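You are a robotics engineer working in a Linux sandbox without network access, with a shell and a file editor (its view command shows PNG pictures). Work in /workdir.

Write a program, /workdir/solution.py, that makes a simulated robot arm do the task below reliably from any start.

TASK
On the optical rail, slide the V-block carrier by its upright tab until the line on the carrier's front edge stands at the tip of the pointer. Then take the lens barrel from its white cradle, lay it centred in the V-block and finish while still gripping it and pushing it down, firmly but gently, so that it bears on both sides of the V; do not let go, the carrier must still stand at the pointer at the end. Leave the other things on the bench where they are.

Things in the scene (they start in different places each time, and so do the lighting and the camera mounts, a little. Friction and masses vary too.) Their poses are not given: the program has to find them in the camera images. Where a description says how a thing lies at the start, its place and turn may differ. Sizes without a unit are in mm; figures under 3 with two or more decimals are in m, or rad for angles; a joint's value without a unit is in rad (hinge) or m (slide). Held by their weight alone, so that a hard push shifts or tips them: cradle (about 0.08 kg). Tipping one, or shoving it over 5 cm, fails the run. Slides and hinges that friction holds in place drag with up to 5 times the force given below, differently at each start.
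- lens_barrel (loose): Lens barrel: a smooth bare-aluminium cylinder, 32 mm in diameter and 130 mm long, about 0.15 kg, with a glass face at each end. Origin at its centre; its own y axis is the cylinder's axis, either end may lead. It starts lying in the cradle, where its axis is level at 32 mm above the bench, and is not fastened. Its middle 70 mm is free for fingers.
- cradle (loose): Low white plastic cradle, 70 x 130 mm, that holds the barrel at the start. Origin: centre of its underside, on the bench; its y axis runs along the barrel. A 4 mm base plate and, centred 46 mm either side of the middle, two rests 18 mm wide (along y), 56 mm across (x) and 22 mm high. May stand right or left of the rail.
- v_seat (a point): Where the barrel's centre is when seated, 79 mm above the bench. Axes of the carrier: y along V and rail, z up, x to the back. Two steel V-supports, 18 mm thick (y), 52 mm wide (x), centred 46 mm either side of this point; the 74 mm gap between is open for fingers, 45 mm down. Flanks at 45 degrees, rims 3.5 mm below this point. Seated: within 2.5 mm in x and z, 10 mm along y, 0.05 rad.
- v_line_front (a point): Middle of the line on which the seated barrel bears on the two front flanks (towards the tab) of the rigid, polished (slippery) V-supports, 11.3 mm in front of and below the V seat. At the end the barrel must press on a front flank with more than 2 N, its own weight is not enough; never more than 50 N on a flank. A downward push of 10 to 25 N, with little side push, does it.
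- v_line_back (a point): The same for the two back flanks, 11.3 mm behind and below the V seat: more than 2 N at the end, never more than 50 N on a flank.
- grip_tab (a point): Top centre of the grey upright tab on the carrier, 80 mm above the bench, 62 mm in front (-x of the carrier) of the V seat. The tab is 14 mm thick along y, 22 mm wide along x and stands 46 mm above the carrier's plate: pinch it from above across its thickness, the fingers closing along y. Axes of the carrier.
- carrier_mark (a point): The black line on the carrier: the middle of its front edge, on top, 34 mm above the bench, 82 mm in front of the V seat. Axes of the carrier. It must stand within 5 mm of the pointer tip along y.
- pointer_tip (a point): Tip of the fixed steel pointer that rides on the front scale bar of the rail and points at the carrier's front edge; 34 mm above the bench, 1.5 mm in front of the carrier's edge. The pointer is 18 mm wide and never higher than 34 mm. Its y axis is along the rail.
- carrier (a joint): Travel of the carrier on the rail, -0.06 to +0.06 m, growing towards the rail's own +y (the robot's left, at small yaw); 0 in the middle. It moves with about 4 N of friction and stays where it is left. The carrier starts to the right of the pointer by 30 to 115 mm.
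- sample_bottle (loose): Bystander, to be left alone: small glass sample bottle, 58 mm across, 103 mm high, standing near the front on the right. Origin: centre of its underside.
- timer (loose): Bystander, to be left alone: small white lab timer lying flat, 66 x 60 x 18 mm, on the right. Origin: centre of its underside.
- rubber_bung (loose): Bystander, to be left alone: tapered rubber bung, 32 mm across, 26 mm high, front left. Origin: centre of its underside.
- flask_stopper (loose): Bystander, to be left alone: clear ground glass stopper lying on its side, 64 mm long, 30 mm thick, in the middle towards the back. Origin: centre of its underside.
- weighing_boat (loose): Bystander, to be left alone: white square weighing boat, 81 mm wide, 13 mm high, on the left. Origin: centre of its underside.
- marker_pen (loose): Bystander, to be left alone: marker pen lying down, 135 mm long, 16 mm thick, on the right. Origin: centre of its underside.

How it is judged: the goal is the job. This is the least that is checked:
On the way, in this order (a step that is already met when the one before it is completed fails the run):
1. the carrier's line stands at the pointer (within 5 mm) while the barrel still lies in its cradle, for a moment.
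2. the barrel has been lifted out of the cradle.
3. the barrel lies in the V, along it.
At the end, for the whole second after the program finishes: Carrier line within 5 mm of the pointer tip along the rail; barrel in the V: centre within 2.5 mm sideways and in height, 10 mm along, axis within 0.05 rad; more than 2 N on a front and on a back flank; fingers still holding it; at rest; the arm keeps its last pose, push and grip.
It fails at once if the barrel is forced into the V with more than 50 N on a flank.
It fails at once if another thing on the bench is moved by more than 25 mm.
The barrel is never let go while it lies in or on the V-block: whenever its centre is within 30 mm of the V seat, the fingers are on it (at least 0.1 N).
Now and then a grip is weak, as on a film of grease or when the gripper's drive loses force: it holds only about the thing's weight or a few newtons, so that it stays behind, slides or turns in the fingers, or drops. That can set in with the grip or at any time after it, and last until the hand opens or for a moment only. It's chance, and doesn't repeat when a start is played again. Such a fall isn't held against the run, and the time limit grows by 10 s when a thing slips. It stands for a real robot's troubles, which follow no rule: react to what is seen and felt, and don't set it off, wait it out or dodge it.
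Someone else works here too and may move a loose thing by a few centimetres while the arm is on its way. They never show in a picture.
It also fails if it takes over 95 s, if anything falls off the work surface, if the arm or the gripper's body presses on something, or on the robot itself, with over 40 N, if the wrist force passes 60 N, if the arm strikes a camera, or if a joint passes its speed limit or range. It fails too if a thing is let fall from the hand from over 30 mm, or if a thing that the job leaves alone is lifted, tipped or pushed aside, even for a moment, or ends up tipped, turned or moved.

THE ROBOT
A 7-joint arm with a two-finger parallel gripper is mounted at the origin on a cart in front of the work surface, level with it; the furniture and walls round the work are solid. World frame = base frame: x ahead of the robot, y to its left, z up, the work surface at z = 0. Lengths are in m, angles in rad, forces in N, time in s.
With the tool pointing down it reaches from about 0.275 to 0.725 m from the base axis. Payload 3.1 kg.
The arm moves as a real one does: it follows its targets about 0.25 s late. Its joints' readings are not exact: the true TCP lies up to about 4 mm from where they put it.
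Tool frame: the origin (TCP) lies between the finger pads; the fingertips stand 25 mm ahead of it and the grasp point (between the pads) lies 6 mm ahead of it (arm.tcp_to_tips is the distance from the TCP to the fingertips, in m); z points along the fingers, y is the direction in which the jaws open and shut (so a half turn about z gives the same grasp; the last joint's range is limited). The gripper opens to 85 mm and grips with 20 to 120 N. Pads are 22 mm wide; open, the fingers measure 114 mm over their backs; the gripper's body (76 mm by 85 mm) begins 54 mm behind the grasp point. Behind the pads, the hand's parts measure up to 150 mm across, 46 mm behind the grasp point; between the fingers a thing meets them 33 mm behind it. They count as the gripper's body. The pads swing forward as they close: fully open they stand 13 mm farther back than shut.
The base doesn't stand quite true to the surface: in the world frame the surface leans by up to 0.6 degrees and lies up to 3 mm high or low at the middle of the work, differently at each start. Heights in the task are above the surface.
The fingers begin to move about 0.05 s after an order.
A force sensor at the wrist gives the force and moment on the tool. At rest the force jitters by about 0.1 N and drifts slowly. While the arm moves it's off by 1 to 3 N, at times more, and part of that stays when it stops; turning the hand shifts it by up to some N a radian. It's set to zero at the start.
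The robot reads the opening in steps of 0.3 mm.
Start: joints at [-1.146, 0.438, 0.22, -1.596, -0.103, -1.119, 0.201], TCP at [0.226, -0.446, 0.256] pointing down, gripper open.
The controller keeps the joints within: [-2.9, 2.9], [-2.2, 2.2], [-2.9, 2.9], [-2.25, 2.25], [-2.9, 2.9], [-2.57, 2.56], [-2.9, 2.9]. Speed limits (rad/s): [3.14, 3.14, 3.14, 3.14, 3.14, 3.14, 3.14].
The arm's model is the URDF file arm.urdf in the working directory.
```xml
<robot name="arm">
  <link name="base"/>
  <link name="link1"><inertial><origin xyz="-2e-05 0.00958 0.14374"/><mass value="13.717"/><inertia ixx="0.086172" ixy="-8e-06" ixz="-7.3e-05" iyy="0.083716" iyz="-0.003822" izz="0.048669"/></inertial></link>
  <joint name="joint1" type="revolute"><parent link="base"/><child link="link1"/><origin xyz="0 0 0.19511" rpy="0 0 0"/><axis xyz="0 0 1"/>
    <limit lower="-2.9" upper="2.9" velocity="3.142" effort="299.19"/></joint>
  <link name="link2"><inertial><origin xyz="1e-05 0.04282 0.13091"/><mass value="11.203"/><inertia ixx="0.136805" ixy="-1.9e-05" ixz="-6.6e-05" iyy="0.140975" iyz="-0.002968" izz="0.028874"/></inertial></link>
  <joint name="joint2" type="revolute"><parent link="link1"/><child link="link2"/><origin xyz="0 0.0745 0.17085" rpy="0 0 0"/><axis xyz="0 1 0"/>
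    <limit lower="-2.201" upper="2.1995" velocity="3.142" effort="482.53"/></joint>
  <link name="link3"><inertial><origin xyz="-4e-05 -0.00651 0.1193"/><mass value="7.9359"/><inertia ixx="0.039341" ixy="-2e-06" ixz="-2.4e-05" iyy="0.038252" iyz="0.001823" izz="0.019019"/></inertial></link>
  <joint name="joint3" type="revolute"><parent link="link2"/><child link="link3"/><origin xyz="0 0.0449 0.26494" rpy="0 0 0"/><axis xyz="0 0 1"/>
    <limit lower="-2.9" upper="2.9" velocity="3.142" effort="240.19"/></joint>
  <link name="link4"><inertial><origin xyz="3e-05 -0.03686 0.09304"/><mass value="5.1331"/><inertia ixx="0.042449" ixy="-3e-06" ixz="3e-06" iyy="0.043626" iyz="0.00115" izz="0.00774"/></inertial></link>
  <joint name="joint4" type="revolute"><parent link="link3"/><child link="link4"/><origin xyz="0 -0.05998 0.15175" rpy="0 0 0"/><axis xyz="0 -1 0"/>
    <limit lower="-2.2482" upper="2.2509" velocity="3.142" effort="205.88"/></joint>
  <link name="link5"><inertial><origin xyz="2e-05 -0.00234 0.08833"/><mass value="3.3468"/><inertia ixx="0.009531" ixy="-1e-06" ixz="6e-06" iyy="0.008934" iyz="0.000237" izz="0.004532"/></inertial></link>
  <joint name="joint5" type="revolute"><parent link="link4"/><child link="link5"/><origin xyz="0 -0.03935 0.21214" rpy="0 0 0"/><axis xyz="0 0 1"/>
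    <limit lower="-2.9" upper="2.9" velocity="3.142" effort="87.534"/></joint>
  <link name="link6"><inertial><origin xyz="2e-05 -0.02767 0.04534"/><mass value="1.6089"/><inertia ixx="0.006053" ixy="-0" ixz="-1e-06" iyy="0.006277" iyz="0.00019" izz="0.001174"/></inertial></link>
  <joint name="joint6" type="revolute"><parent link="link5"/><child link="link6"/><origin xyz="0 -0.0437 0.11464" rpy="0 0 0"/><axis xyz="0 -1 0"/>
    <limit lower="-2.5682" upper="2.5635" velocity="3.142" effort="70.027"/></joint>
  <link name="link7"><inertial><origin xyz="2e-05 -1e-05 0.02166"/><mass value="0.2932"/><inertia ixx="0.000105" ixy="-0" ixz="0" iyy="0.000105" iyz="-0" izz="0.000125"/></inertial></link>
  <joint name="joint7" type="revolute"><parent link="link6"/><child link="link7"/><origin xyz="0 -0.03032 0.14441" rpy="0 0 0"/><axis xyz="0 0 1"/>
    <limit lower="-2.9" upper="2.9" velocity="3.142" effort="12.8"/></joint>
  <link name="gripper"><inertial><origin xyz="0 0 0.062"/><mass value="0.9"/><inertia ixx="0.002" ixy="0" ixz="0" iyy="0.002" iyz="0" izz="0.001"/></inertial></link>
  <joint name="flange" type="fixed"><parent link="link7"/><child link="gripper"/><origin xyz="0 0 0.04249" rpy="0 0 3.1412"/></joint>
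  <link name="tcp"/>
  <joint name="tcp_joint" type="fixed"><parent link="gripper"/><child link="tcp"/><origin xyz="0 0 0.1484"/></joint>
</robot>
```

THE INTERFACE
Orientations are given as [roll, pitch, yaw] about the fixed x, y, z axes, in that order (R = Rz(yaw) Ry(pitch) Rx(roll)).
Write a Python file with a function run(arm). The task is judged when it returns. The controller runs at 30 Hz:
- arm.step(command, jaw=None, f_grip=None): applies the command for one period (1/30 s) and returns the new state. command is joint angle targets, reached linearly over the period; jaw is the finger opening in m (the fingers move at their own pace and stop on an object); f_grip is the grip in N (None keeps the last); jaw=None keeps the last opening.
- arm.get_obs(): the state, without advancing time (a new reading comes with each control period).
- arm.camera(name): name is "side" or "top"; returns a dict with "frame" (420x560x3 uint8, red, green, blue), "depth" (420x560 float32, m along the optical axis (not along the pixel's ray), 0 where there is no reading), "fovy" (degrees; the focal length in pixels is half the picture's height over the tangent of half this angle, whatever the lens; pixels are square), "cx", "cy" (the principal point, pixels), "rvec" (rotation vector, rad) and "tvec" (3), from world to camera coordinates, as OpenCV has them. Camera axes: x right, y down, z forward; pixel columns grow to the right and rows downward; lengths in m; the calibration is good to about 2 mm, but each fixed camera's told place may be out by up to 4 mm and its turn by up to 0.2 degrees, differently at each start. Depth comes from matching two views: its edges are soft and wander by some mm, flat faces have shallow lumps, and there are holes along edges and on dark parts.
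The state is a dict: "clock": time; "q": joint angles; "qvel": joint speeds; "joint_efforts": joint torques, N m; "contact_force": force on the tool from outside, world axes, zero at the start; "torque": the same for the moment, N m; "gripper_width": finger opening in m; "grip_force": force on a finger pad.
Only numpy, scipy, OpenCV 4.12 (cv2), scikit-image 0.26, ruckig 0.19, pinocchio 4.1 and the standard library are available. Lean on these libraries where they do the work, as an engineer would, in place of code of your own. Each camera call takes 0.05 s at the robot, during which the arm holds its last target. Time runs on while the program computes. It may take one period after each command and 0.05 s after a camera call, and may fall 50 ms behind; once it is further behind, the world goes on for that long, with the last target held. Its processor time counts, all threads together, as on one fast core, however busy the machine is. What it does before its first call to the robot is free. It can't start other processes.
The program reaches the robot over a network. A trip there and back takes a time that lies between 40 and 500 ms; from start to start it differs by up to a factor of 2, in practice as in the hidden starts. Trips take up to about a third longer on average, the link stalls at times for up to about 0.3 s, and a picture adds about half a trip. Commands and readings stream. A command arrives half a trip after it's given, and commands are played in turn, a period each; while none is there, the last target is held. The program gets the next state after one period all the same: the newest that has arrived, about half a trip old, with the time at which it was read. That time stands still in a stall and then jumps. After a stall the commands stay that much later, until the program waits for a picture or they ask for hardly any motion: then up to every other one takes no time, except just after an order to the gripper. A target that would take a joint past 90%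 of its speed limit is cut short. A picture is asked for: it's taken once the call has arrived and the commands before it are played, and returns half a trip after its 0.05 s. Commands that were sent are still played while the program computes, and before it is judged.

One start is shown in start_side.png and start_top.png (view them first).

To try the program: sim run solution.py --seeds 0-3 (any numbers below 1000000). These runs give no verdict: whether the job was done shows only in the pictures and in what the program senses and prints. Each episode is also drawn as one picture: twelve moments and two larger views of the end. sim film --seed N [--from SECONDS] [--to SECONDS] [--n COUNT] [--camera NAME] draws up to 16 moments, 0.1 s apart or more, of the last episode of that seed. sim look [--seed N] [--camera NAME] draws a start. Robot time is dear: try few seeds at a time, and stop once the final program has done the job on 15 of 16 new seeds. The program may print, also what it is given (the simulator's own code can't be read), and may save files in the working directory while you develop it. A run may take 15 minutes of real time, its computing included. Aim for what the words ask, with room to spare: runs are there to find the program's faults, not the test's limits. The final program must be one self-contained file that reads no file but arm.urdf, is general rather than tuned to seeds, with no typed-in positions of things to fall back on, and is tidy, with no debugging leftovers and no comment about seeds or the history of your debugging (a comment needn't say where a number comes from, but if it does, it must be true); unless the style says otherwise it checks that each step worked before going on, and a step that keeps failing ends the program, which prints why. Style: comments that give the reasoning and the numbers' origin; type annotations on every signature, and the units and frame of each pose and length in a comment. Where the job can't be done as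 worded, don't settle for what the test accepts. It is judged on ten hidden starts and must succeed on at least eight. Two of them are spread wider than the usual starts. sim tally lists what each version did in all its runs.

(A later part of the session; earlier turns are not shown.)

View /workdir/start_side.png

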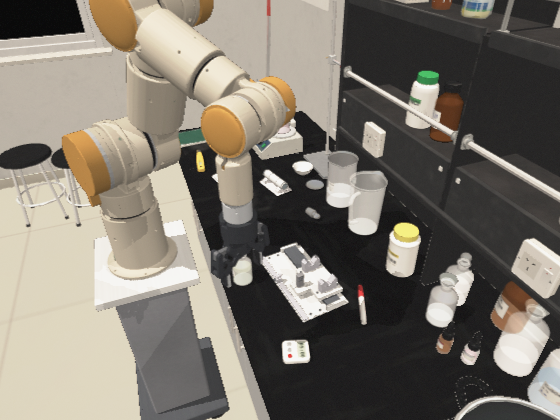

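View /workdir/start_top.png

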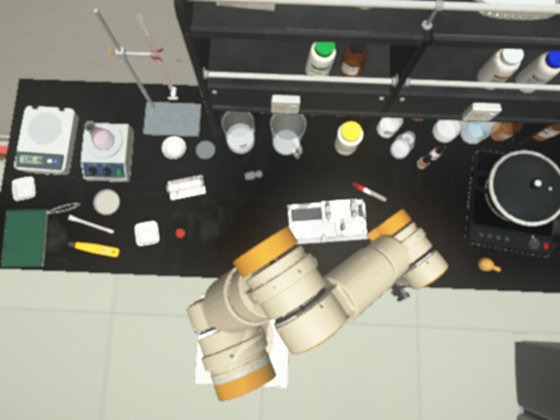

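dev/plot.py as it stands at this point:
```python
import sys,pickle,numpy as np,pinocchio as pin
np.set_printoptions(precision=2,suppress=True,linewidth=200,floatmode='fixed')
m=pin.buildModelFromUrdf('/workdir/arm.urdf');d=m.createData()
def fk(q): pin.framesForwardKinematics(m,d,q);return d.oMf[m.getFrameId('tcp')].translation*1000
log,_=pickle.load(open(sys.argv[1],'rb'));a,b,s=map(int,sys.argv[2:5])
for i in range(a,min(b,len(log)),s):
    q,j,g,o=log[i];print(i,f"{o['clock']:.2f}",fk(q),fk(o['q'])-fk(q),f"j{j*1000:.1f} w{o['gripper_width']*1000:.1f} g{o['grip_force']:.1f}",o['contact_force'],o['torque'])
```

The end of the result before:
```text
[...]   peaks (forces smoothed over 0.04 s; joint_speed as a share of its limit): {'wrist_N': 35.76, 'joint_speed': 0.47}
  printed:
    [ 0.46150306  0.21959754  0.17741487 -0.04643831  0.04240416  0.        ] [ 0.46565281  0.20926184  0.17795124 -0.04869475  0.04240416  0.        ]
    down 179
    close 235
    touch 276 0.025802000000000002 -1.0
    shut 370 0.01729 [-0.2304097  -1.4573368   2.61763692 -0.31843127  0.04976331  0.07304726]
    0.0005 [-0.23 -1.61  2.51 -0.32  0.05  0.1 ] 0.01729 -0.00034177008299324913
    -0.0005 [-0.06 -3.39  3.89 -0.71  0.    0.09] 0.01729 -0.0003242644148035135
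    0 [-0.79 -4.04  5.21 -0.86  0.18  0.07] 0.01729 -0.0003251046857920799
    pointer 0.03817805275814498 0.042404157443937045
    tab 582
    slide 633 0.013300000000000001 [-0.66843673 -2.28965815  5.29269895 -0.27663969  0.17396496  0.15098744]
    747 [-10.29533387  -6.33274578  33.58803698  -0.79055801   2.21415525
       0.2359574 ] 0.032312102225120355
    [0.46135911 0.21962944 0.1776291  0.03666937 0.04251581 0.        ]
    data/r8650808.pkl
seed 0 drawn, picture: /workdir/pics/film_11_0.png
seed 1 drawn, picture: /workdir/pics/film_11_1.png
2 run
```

```bash
cd /workdir; python dev/plot.py data/r3604211.pkl 236 430 4; python dev/plot.py data/r3604211.pkl 570 730 4; echo;python dev/plot.py data/r8650808.pkl 266 380 4;  python dev/plot.py data/r8650808.pkl 600 770 5
```

View /workdir/pics/film_11_0.png

```text
236 8.64 [ 416.20 -218.47   44.00] [-0.04 -0.08  0.01] j26.5 w28.2 g0.0 [-6.38 -1.69 -0.15] [-0.05  0.22  0.05]
240 8.78 [ 416.20 -218.47   44.00] [-0.04 -0.08  0.01] j24.5 w26.1 g0.0 [-5.91 -1.70 -0.23] [-0.04  0.22  0.05]
244 8.91 [ 416.20 -218.47   44.00] [-0.04 -0.04  0.01] j22.5 w24.2 g0.6 [-6.14 -0.82  0.78] [0.20 0.19 0.06]
248 9.04 [ 416.20 -218.47   44.00] [ 0.17  0.75 -0.01] j21.5 w22.1 g3.9 [-6.67  6.52  7.30] [1.74 0.28 0.11]
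252 9.18 [ 416.20 -218.47   44.00] [0.22 0.98 0.01] j21.5 w21.5 g5.5 [-6.85  9.34 10.24] [2.40 0.26 0.13]
256 9.31 [ 416.20 -218.47   44.00] [0.22 0.98 0.00] j21.5 w21.5 g5.5 [-6.81  9.16 10.47] [2.41 0.28 0.12]
260 9.44 [ 416.20 -218.47   44.00] [0.22 0.98 0.00] j21.5 w21.5 g5.6 [-6.91  9.67 11.00] [2.46 0.25 0.13]
264 9.57 [ 416.20 -218.47   44.00] [0.22 0.98 0.00] j21.5 w21.5 g5.5 [-6.77  9.50 10.57] [2.42 0.26 0.13]
268 9.71 [ 416.40 -217.47   44.00] [ 0.01 -0.02 -0.00] j21.5 w21.5 g5.6 [-6.71  9.64 10.54] [2.45 0.26 0.12]
272 9.84 [ 416.70 -215.98   44.00] [-0.29 -1.51 -0.00] j21.5 w21.5 g5.3 [-5.84  8.72 10.81] [2.31 0.07 0.11]
276 9.97 [ 416.71 -215.95   44.00] [-0.32 -1.49 -0.14] j21.5 w21.5 g4.6 [-5.32  7.35  8.07] [ 1.95 -0.10  0.11]
280 10.11 [ 416.71 -215.95   44.00] [-0.36 -1.45 -0.24] j21.5 w21.5 g4.1 [-4.53  6.20  7.59] [ 1.68 -0.26  0.08]
284 10.24 [ 416.71 -215.95   44.00] [-0.37 -1.44 -0.26] j21.5 w21.5 g4.0 [-4.21  5.92  7.91] [ 1.65 -0.26  0.10]
288 10.38 [ 416.71 -215.95   44.00] [-0.39 -1.42 -0.32] j21.5 w21.5 g3.7 [-3.83  5.32  6.59] [ 1.50 -0.33  0.09]
292 10.51 [ 416.71 -215.95   44.00] [-0.39 -1.42 -0.32] j21.5 w21.5 g3.8 [-3.88  5.53  6.65] [ 1.52 -0.35  0.09]
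296 10.64 [ 416.71 -215.95   44.00] [-0.39 -1.43 -0.32] j21.5 w21.5 g3.8 [-4.10  5.31  6.56] [ 1.52 -0.33  0.10]
300 10.78 [ 416.71 -215.95   44.00] [-0.39 -1.43 -0.32] j21.5 w21.5 g3.8 [-3.84  5.51  6.68] [ 1.50 -0.33  0.09]
304 10.91 [ 416.71 -215.95   44.00] [-0.39 -1.42 -0.32] j21.5 w21.5 g3.8 [-3.68  5.44  6.72] [ 1.51 -0.33  0.09]
308 11.04 [ 416.71 -215.95   44.00] [-0.39 -1.42 -0.32] j21.5 w21.5 g3.8 [-4.04  5.48  6.74] [ 1.52 -0.35  0.09]
312 11.18 [ 416.71 -215.95   44.00] [-0.39 -1.43 -0.32] j21.5 w21.5 g3.8 [-4.08  5.29  6.57] [ 1.50 -0.33  0.10]
316 11.31 [ 416.71 -215.95   44.00] [-0.39 -1.43 -0.32] j21.5 w21.5 g3.8 [-4.01  5.46  6.54] [ 1.50 -0.34  0.10]
320 11.44 [ 416.71 -215.95   44.00] [-0.39 -1.42 -0.32] j0.0 w21.5 g3.8 [-3.94  5.35  6.66] [ 1.50 -0.33  0.10]
324 11.57 [ 416.71 -215.95   44.00] [-0.00  0.27 -0.30] j0.0 w17.6 g24.4 [-5.15 13.56 27.09] [ 3.27 -0.11  0.15]
328 11.71 [ 416.71 -215.95   44.00] [-0.04  0.16 -0.30] j0.0 w17.3 g24.4 [-3.49 24.77 26.87] [ 5.77 -0.53  0.21]
332 11.84 [ 416.71 -215.95   44.00] [-0.02  0.20 -0.29] j0.0 w17.6 g23.8 [-4.43 19.95 23.24] [ 4.75 -0.29  0.19]
336 11.97 [ 416.71 -215.95   44.00] [-0.03  0.19 -0.30] j0.0 w17.6 g24.1 [-3.97 21.00 24.21] [ 4.97 -0.34  0.20]
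340 12.11 [ 416.71 -215.95   44.00] [-0.03  0.20 -0.30] j0.0 w17.6 g24.0 [-3.98 21.15 24.26] [ 4.98 -0.34  0.19]
344 12.24 [ 416.71 -215.95   44.00] [-0.03  0.20 -0.30] j0.0 w17.3 g24.0 [-4.05 21.20 24.02] [ 4.98 -0.32  0.20]
348 12.38 [ 416.71 -215.95   44.00] [-0.03  0.20 -0.30] j0.0 w17.3 g24.0 [-4.11 21.34 23.90] [ 4.98 -0.33  0.21]
352 12.51 [ 416.75 -215.75   44.00] [-0.07 -0.00 -0.30] j0.0 w17.3 g24.0 [-4.02 21.36 24.10] [ 4.97 -0.34  0.19]
356 12.64 [ 416.80 -215.46   44.00] [-0.12 -0.29 -0.29] j0.0 w17.3 g24.0 [-4.00 21.18 24.35] [ 4.97 -0.33  0.20]
360 12.78 [ 416.81 -215.46   44.00] [-0.12 -0.29 -0.30] j0.0 w17.3 g24.0 [-4.24 21.18 24.15] [ 4.98 -0.33  0.20]
364 12.91 [ 416.81 -215.46   44.00] [-0.12 -0.29 -0.29] j0.0 w17.6 g24.0 [-4.10 21.10 24.20] [ 4.97 -0.33  0.22]
368 13.04 [ 416.81 -215.46   44.00] [-0.12 -0.29 -0.29] j0.0 w17.6 g24.1 [-4.09 21.26 24.38] [ 4.97 -0.33  0.22]
372 13.18 [ 416.81 -215.46   44.00] [-0.12 -0.29 -0.30] j0.0 w17.6 g24.1 [-4.08 21.20 24.12] [ 4.95 -0.32  0.24]
376 13.31 [ 416.81 -215.46   44.00] [-0.13 -0.29 -0.30] j0.0 w17.6 g24.1 [-3.99 21.24 24.23] [ 4.96 -0.33  0.23]
380 13.44 [ 416.81 -215.46   44.00] [-0.13 -0.29 -0.30] j0.0 w17.6 g24.1 [-4.18 21.26 24.12] [ 4.97 -0.34  0.22]
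384 13.57 [ 416.76 -215.66   44.00] [-0.08 -0.09 -0.30] j0.0 w17.6 g24.1 [-4.29 21.21 24.23] [ 4.97 -0.33  0.22]
388 13.71 [ 416.62 -216.36   44.00] [ 0.06  0.61 -0.29] j0.0 w17.6 g24.1 [-4.02 21.12 24.37] [ 4.98 -0.34  0.23]
392 13.84 [ 416.61 -216.44   44.00] [ 0.07  0.69 -0.30] j0.0 w17.6 g24.1 [-4.04 21.17 24.11] [ 4.97 -0.33  0.21]
396 13.97 [ 416.61 -216.44   44.00] [ 0.07  0.69 -0.29] j0.0 w17.6 g24.1 [-4.24 21.17 24.36] [ 4.98 -0.33  0.23]
400 14.11 [ 416.61 -216.44   44.00] [ 0.07  0.69 -0.30] j0.0 w17.6 g24.1 [-4.12 21.27 24.29] [ 4.97 -0.34  0.23]
404 14.23 [ 416.61 -216.44   44.00] [ 0.07  0.68 -0.30] j0.0 w17.6 g24.1 [-4.05 21.07 24.40] [ 4.98 -0.33  0.23]
408 14.38 [ 416.61 -216.44   44.00] [ 0.07  0.69 -0.29] j0.0 w17.6 g24.1 [-4.15 21.24 24.38] [ 4.96 -0.34  0.24]
412 14.51 [ 416.61 -216.44   44.00] [ 0.08  0.69 -0.29] j0.0 w17.6 g24.1 [-4.07 21.40 24.33] [ 4.96 -0.33  0.23]
416 14.63 [ 416.62 -216.40   44.00] [ 0.06  0.65 -0.29] j0.0 w17.6 g24.1 [-4.14 20.97 24.20] [ 4.97 -0.32  0.22]
420 14.78 [ 416.69 -216.05   44.00] [-0.00  0.30 -0.29] j0.0 w17.6 g24.1 [-3.97 21.15 24.14] [ 4.97 -0.34  0.23]
424 14.91 [ 416.71 -215.95   44.00] [-0.02  0.19 -0.29] j0.0 w17.6 g24.1 [-4.20 21.30 24.20] [ 4.97 -0.32  0.22]
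428 15.04 [ 416.71 -215.95   44.00] [-0.03  0.20 -0.29] j0.0 w17.6 g24.1 [-4.23 21.20 24.08] [ 4.97 -0.32  0.22]
570 19.77 [ 437.69 -309.93   83.00] [-0.08 -0.10  0.04] j33.0 w36.7 g0.0 [-6.43 -1.60 -0.07] [-0.06  0.22  0.04]
574 19.91 [ 437.69 -309.93   83.00] [-0.08 -0.10  0.03] j29.0 w32.7 g0.0 [-6.26 -1.59 -0.08] [-0.05  0.23  0.04]
578 20.04 [ 437.69 -309.93   83.00] [-0.09 -0.09  0.02] j25.0 w28.7 g0.0 [-6.32 -1.54  0.17] [-0.06  0.22  0.04]
582 20.18 [ 437.69 -309.93   83.00] [-0.09 -0.09  0.02] j21.0 w24.7 g0.0 [-5.95 -1.56  0.18] [-0.05  0.23  0.05]
586 20.30 [ 437.69 -309.93   83.00] [-0.09 -0.09  0.01] j17.0 w21.0 g0.0 [-6.29 -1.60  0.25] [-0.04  0.22  0.05]
590 20.44 [ 437.69 -309.93   83.00] [-0.09 -0.09  0.01] j13.0 w16.8 g0.0 [-6.09 -1.38  0.03] [-0.05  0.22  0.05]
594 20.57 [ 437.69 -309.93   83.00] [-0.12 -0.20  0.07] j9.0 w13.6 g20.8 [-5.70 -1.79  3.95] [0.13 0.04 0.18]
598 20.71 [ 437.69 -309.93   83.00] [-0.10 -0.19  0.16] j0.0 w13.3 g43.7 [-7.70 -3.25 -2.82] [-0.20  0.52  0.20]
602 20.84 [ 437.69 -309.93   83.00] [-0.11 -0.19  0.15] j0.0 w13.3 g44.8 [-7.64 -2.82  3.39] [-0.01  0.47  0.20]
606 20.98 [ 437.69 -309.93   83.00] [-0.11 -0.19  0.14] j0.0 w13.3 g44.9 [-7.64 -2.40  3.57] [0.02 0.44 0.21]
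610 21.11 [ 437.69 -309.93   83.00] [-0.11 -0.19  0.14] j0.0 w13.3 g44.9 [-7.72 -2.69  3.73] [0.01 0.45 0.21]
614 21.24 [ 437.70 -309.84   83.00] [-0.12 -0.28  0.14] j0.0 w13.3 g44.9 [-7.75 -2.53  3.62] [0.02 0.46 0.22]
618 21.38 [ 437.82 -309.26   83.00] [-0.24 -0.86  0.15] j0.0 w13.3 g44.9 [-7.70 -2.55  3.93] [0.02 0.45 0.22]
622 21.51 [ 438.10 -307.85   83.00] [-0.53 -2.27  0.14] j0.0 w13.3 g44.9 [-7.84 -2.37  3.57] [0.01 0.45 0.25]
626 21.64 [ 438.59 -305.39   83.00] [-1.02 -4.72  0.13] j0.0 w13.3 g45.4 [-7.28 -2.67  7.23] [-0.01  0.39  0.29]
630 21.77 [ 439.32 -301.78   83.00] [-1.76 -8.32  0.10] j0.0 w13.3 g46.4 [-6.64 -2.54 13.59] [0.10 0.30 0.36]
634 21.91 [ 440.27 -297.04   83.00] [ -2.74 -13.03   0.05] j0.0 w13.3 g48.0 [-6.15 -3.82 23.52] [-0.09  0.22  0.49]
638 22.04 [ 441.42 -291.25   83.00] [ -3.86 -18.57   0.01] j0.0 w13.3 g49.8 [ -9.24 -14.19  31.80] [-1.96  0.74  0.50]
642 22.15 [ 442.75 -284.60   83.00] [ -4.59 -22.14   0.02] j0.0 w13.3 g50.0 [ -9.83 -13.39  31.83] [-1.90  0.86  0.51]
646 22.15 [ 444.21 -277.30   83.00] [ -6.05 -29.45   0.02] j0.0 w13.3 g50.0 [ -9.83 -13.39  31.83] [-1.90  0.86  0.51]
650 22.44 [ 445.75 -269.60   83.00] [ -5.52 -26.38   0.07] j0.0 w13.3 g49.9 [-10.15 -12.78  32.68] [-1.85  0.92  0.48]
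654 22.57 [ 447.31 -261.80   83.00] [ -6.60 -31.65   0.07] j0.0 w13.3 g50.2 [-10.87 -13.61  33.57] [-1.90  0.98  0.53]
658 22.71 [ 448.84 -254.17   83.00] [ -7.09 -33.96   0.09] j0.0 w13.3 g50.3 [-10.33 -13.47  34.30] [-1.90  1.03  0.51]
662 22.84 [ 450.27 -247.01   83.00] [ -7.20 -34.21   0.12] j0.0 w13.3 g50.3 [-10.66 -13.13  34.48] [-1.88  1.13  0.51]
666 22.98 [ 451.56 -240.55   83.00] [ -7.04 -33.15   0.16] j0.0 w13.3 g50.4 [-12.55 -13.21  35.20] [-1.85  1.21  0.49]
670 23.11 [ 452.67 -235.02   83.00] [ -6.68 -31.08   0.19] j0.0 w13.3 g50.5 [-12.73 -12.89  36.66] [-1.83  1.29  0.49]
674 23.24 [ 453.56 -230.55   83.00] [ -6.16 -28.19   0.21] j0.0 w13.3 g50.6 [-13.17 -13.19  37.62] [-1.79  1.38  0.49]
678 23.38 [ 454.08 -227.95   83.00] [ -5.37 -23.98   0.24] j0.0 w13.3 g50.7 [-13.07 -12.67  38.24] [-1.77  1.44  0.49]
682 23.51 [ 454.08 -227.95   83.00] [ -4.21 -17.95   0.27] j0.0 w13.3 g50.8 [-13.60 -12.08  38.88] [-1.74  1.50  0.49]
686 23.64 [ 454.08 -227.95   83.00] [ -3.24 -12.89   0.29] j0.0 w13.3 g50.9 [-14.05 -12.54  39.43] [-1.71  1.54  0.50]
690 23.77 [ 454.08 -227.95   83.00] [-2.55 -9.31  0.30] j0.0 w13.3 g51.0 [-13.82 -12.04  40.30] [-1.67  1.57  0.48]
694 23.91 [ 454.08 -227.95   83.00] [-2.30 -7.96  0.31] j0.0 w13.3 g51.0 [-13.69 -12.69  40.20] [-1.66  1.57  0.49]
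698 24.04 [ 454.08 -227.95   83.00] [-2.21 -7.51  0.31] j0.0 w13.3 g51.1 [-14.11 -12.40  40.11] [-1.67  1.56  0.50]
702 24.06 [ 454.08 -227.95   83.00] [-2.20 -7.48  0.31] j0.0 w13.3 g51.1 [-14.00 -12.52  40.07] [-1.66  1.57  0.51]
706 24.31 [ 454.08 -227.95   83.00] [-2.17 -7.31  0.31] j0.0 w13.3 g51.2 [-14.02 -12.62  40.22] [-1.67  1.57  0.51]
710 24.44 [ 454.08 -227.95   83.00] [-2.17 -7.30  0.31] j44.0 w13.3 g51.2 [-13.89 -12.52  40.34] [-1.67  1.58  0.51]
714 24.57 [ 454.08 -227.95   83.00] [-2.21 -4.38 -2.13] j44.0 w20.5 g0.0 [-5.27 -1.81 -0.85] [-0.05  0.16  0.05]
718 24.71 [ 454.08 -227.95   83.00] [-2.19 -2.71 -2.15] j44.0 w40.2 g0.0 [-6.66 -2.26  0.14] [-0.09  0.20  0.04]
722 24.84 [ 454.08 -227.95   83.00] [-1.26 -1.17 -1.88] j44.0 w43.9 g0.0 [-5.52 -1.62  0.26] [-0.07  0.19  0.04]
726 24.98 [ 454.08 -227.95   87.78] [-0.51 -0.03 -6.00] j44.0 w43.9 g0.0 [-6.13 -1.82  0.10] [-0.05  0.21  0.06]

266 9.72 [356.68 243.51  44.00] [ 0.03 -0.06  0.01] j28.0 w30.1 g0.0 [1.62 5.49 0.06] [ 0.04 -0.01  0.09]
270 9.86 [356.68 243.51  44.00] [ 0.02 -0.06  0.01] j26.0 w28.2 g0.0 [1.37 5.79 0.18] [0.03 0.00 0.09]
274 9.99 [356.68 243.51  44.00] [ 0.03 -0.16  0.02] j24.0 w26.1 g0.6 [1.98 3.88 0.56] [-0.25 -0.19  0.11]
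278 10.12 [356.68 243.51  44.00] [ 0.19 -1.00  0.12] j23.5 w24.2 g3.0 [4.05 0.18 3.73] [-1.18 -0.46  0.13]
282 10.26 [356.68 243.51  44.00] [ 0.26 -1.32  0.13] j23.5 w23.7 g3.2 [ 3.20 -0.32  5.17] [-1.31 -0.30  0.12]
286 10.39 [356.68 243.51  44.00] [ 0.26 -1.33  0.13] j23.5 w23.7 g3.0 [ 2.67 -0.30  5.63] [-1.28 -0.24  0.11]
290 10.53 [356.68 243.51  44.00] [ 0.26 -1.33  0.13] j23.5 w23.7 g3.1 [ 2.96 -0.43  5.54] [-1.28 -0.26  0.12]
294 10.67 [356.69 243.47  44.00] [ 0.26 -1.28  0.13] j23.5 w23.7 g3.0 [ 2.75 -0.19  5.84] [-1.28 -0.23  0.12]
298 10.78 [357.09 241.19  44.00] [-0.15  0.99  0.13] j23.5 w23.7 g3.1 [ 2.81 -0.08  5.55] [-1.28 -0.25  0.11]
302 10.93 [357.37 239.67  44.00] [-0.43  2.50  0.11] j23.5 w23.7 g2.8 [3.64 0.45 4.97] [-1.11 -0.44  0.11]
306 11.07 [357.37 239.67  44.00] [-0.56  2.12 -0.35] j23.5 w23.4 g0.0 [1.44 5.96 0.21] [0.05 0.00 0.10]
310 11.19 [357.37 239.67  44.00] [-0.55  0.53 -0.62] j23.5 w23.4 g0.0 [1.47 5.75 0.24] [ 0.03 -0.01  0.09]
314 11.32 [357.37 239.67  44.00] [-0.47 -0.01 -0.72] j23.5 w23.4 g0.0 [1.77 5.54 0.06] [0.03 0.01 0.09]
318 11.46 [357.37 239.67  44.00] [-0.47 -0.20 -0.75] j23.5 w23.4 g0.0 [1.57 5.64 0.15] [ 0.03 -0.00  0.11]
322 11.58 [357.37 239.67  44.00] [-0.49 -0.27 -0.77] j23.5 w23.4 g0.0 [1.87 5.53 0.11] [0.02 0.00 0.10]
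326 11.72 [357.37 239.67  44.00] [-0.48 -0.31 -0.77] j23.5 w23.4 g0.0 [1.58 5.50 0.16] [0.04 0.02 0.11]
330 11.85 [357.37 239.67  44.00] [-0.48 -0.34 -0.78] j23.5 w23.4 g0.0 [1.66 5.47 0.14] [ 0.04 -0.01  0.10]
334 12.00 [357.37 239.67  44.00] [-0.48 -0.35 -0.78] j23.5 w23.4 g0.0 [ 1.79  5.25 -0.15] [0.03 0.00 0.10]
338 12.12 [357.37 239.67  44.00] [-0.24 -0.23 -0.41] j23.5 w23.4 g0.0 [ 1.99  5.50 -0.04] [ 0.03 -0.01  0.09]
342 12.26 [357.37 239.67  44.00] [-0.03 -0.11 -0.09] j0.0 w23.4 g0.0 [1.59 5.92 0.24] [0.03 0.01 0.09]
346 12.39 [357.37 239.67  44.00] [ 0.01 -0.36  0.05] j0.0 w17.3 g23.3 [2.41 4.91 2.46] [ 0.08 -0.26  0.19]
350 12.53 [357.37 239.67  44.00] [ 0.00 -0.34  0.07] j0.0 w17.3 g23.2 [1.71 3.94 1.14] [-0.30 -0.06  0.16]
354 12.66 [357.37 239.67  44.00] [ 0.01 -0.35  0.06] j0.0 w17.3 g23.3 [1.00 4.20 2.60] [-0.27  0.05  0.17]
358 12.79 [357.37 239.67  44.00] [ 0.00 -0.35  0.06] j0.0 w17.3 g23.3 [1.28 4.31 2.60] [-0.28  0.04  0.17]
362 12.93 [357.37 239.67  44.00] [ 0.00 -0.34  0.06] j0.0 w17.3 g23.3 [1.25 3.97 2.67] [-0.29  0.05  0.17]
366 13.06 [357.37 239.67  44.00] [ 0.01 -0.34  0.06] j0.0 w17.3 g23.3 [1.08 4.01 2.64] [-0.29  0.05  0.17]
370 13.19 [357.37 239.68  44.00] [ 0.00 -0.35  0.06] j0.0 w17.3 g23.3 [1.26 4.14 2.38] [-0.28  0.05  0.16]
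374 13.32 [357.31 239.97  44.00] [ 0.06 -0.64  0.06] j0.0 w17.3 g23.3 [1.40 4.15 2.48] [-0.29  0.04  0.17]
378 13.46 [357.28 240.16  44.00] [ 0.09 -0.84  0.06] j0.0 w17.3 g23.3 [1.46 4.23 2.57] [-0.28  0.04  0.16]
600 20.86 [411.49 158.79  83.00] [ 0.03 -0.19  0.03] j25.0 w29.3 g0.0 [ 1.59  5.29 -0.19] [ 0.02 -0.00  0.08]
605 21.02 [411.49 158.79  83.00] [ 0.03 -0.19  0.03] j20.0 w24.5 g0.0 [ 1.60  5.40 -0.05] [ 0.03 -0.00  0.10]
610 21.19 [411.49 158.79  83.00] [ 0.03 -0.19  0.02] j15.0 w19.4 g0.0 [1.62 5.64 0.22] [0.03 0.01 0.09]
615 21.35 [411.49 158.79  83.00] [ 0.03 -0.20  0.02] j10.0 w14.6 g0.9 [1.79 5.54 0.17] [-0.17 -0.05  0.10]
620 21.52 [411.49 158.79  83.00] [ 0.08 -0.50  0.10] j0.0 w13.6 g20.5 [2.02 2.91 2.38] [-0.38 -0.08  0.21]
625 21.69 [411.49 158.79  83.00] [ 0.08 -0.50  0.16] j0.0 w13.3 g44.7 [0.66 3.91 5.22] [-0.22  0.19  0.24]
630 21.86 [411.49 158.79  83.00] [ 0.08 -0.50  0.16] j0.0 w13.3 g44.7 [0.66 3.81 5.69] [-0.25  0.19  0.25]
635 22.02 [411.49 158.82  83.00] [ 0.09 -0.54  0.16] j0.0 w13.3 g44.7 [0.71 3.62 5.40] [-0.25  0.18  0.24]
640 22.19 [411.38 159.44  83.00] [ 0.20 -1.15  0.16] j0.0 w13.3 g44.7 [0.90 3.60 5.57] [-0.24  0.20  0.24]
645 22.35 [411.04 161.32  83.00] [ 0.54 -3.04  0.16] j0.0 w13.3 g44.7 [0.83 3.42 5.69] [-0.24  0.19  0.25]
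650 22.52 [410.40 164.86  83.00] [ 1.17 -6.58  0.16] j0.0 w13.3 g44.8 [0.61 3.25 5.65] [-0.24  0.19  0.33]
655 22.69 [409.45 170.17  83.00] [  2.11 -11.88   0.15] j0.0 w13.3 g45.2 [0.78 2.98 8.09] [-0.26  0.22  0.48]
660 22.86 [408.20 177.14  83.00] [  2.87 -16.39   0.12] j0.0 w13.3 g46.2 [ 3.74  1.72 15.78] [-0.66 -0.29  0.50]
665 23.02 [406.71 185.47  83.00] [  3.41 -19.52   0.11] j0.0 w13.3 g47.1 [-0.00  0.57 20.45] [-0.85  0.41  0.50]
670 23.19 [405.04 194.75  83.00] [  3.82 -22.05   0.12] j0.0 w13.3 g47.2 [-0.48  0.26 21.91] [-0.83  0.61  0.48]
675 23.36 [403.30 204.46  83.00] [  4.08 -23.76   0.13] j0.0 w13.3 g47.4 [-2.37  0.04 23.76] [-0.80  0.80  0.46]
680 23.52 [401.58 214.06  83.00] [  4.24 -24.93   0.13] j0.0 w13.3 g47.6 [-2.57 -0.24 24.43] [-0.81  1.01  0.43]
685 23.69 [399.98 223.02  83.00] [  4.04 -24.10   0.15] j0.0 w13.3 g47.9 [-4.16 -0.06 26.47] [-0.80  1.27  0.40]
690 23.86 [398.57 230.85  83.00] [  3.74 -22.72   0.17] j0.0 w13.3 g48.1 [-6.16 -0.17 28.51] [-0.78  1.54  0.37]
695 24.02 [397.44 237.18  83.00] [  3.35 -20.83   0.18] j0.0 w13.3 g48.3 [-6.77  0.05 29.56] [-0.76  1.79  0.33]
700 24.19 [396.61 241.79  83.00] [  2.68 -17.33   0.19] j0.0 w13.3 g48.6 [-7.60 -0.81 31.99] [-0.81  1.91  0.32]
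705 24.36 [396.10 244.64  83.00] [  2.02 -13.91   0.20] j0.0 w13.3 g48.6 [-8.11 -1.13 32.00] [-0.78  2.04  0.32]
710 24.52 [395.86 245.95  83.00] [  1.41 -10.62   0.21] j0.0 w13.3 g48.7 [-8.13 -0.61 32.52] [-0.76  2.14  0.31]
715 24.69 [395.81 246.23  83.00] [ 0.92 -7.98  0.21] j0.0 w13.3 g48.8 [-8.83 -0.50 33.15] [-0.76  2.18  0.32]
720 24.86 [395.81 246.23  83.00] [ 0.64 -6.53  0.21] j0.0 w13.3 g48.8 [-8.90 -0.88 33.79] [-0.77  2.19  0.31]
725 25.02 [395.81 246.23  83.00] [ 0.56 -6.04  0.21] j0.0 w13.3 g48.8 [-8.82 -0.70 33.74] [-0.75  2.21  0.32]
730 25.18 [395.81 246.23  83.00] [ 0.53 -5.91  0.21] j0.0 w13.3 g48.8 [-8.98 -0.69 33.45] [-0.76  2.20  0.33]
735 25.35 [395.81 246.23  83.00] [ 0.53 -5.88  0.21] j0.0 w13.3 g48.8 [-8.98 -1.04 33.54] [-0.76  2.21  0.32]
740 25.52 [395.81 246.23  83.00] [ 0.53 -5.87  0.21] j0.0 w13.3 g48.8 [-8.89 -0.69 33.62] [-0.74  2.21  0.32]
745 25.69 [395.81 246.23  83.00] [ 0.53 -5.87  0.21] j0.0 w13.3 g48.8 [-8.85 -0.65 33.56] [-0.76  2.22  0.33]
750 25.86 [395.81 246.23  83.00] [ 0.53 -5.87  0.21] j44.0 w13.3 g48.8 [-9.05 -0.73 33.46] [-0.75  2.22  0.33]
755 26.03 [395.81 246.23  83.00] [ 0.85 -4.55 -1.00] j44.0 w35.1 g0.0 [2.38 5.39 0.53] [ 0.04 -0.06  0.09]
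760 26.19 [395.81 246.23  83.00] [ 0.83 -1.68 -0.58] j44.0 w43.9 g0.0 [ 1.41  5.56 -0.17] [0.03 0.01 0.10]
765 26.36 [395.81 246.23  87.78] [ 0.22 -0.61 -5.18] j44.0 w43.9 g0.0 [ 1.70  5.64 -0.26] [ 0.05 -0.01  0.10]
```

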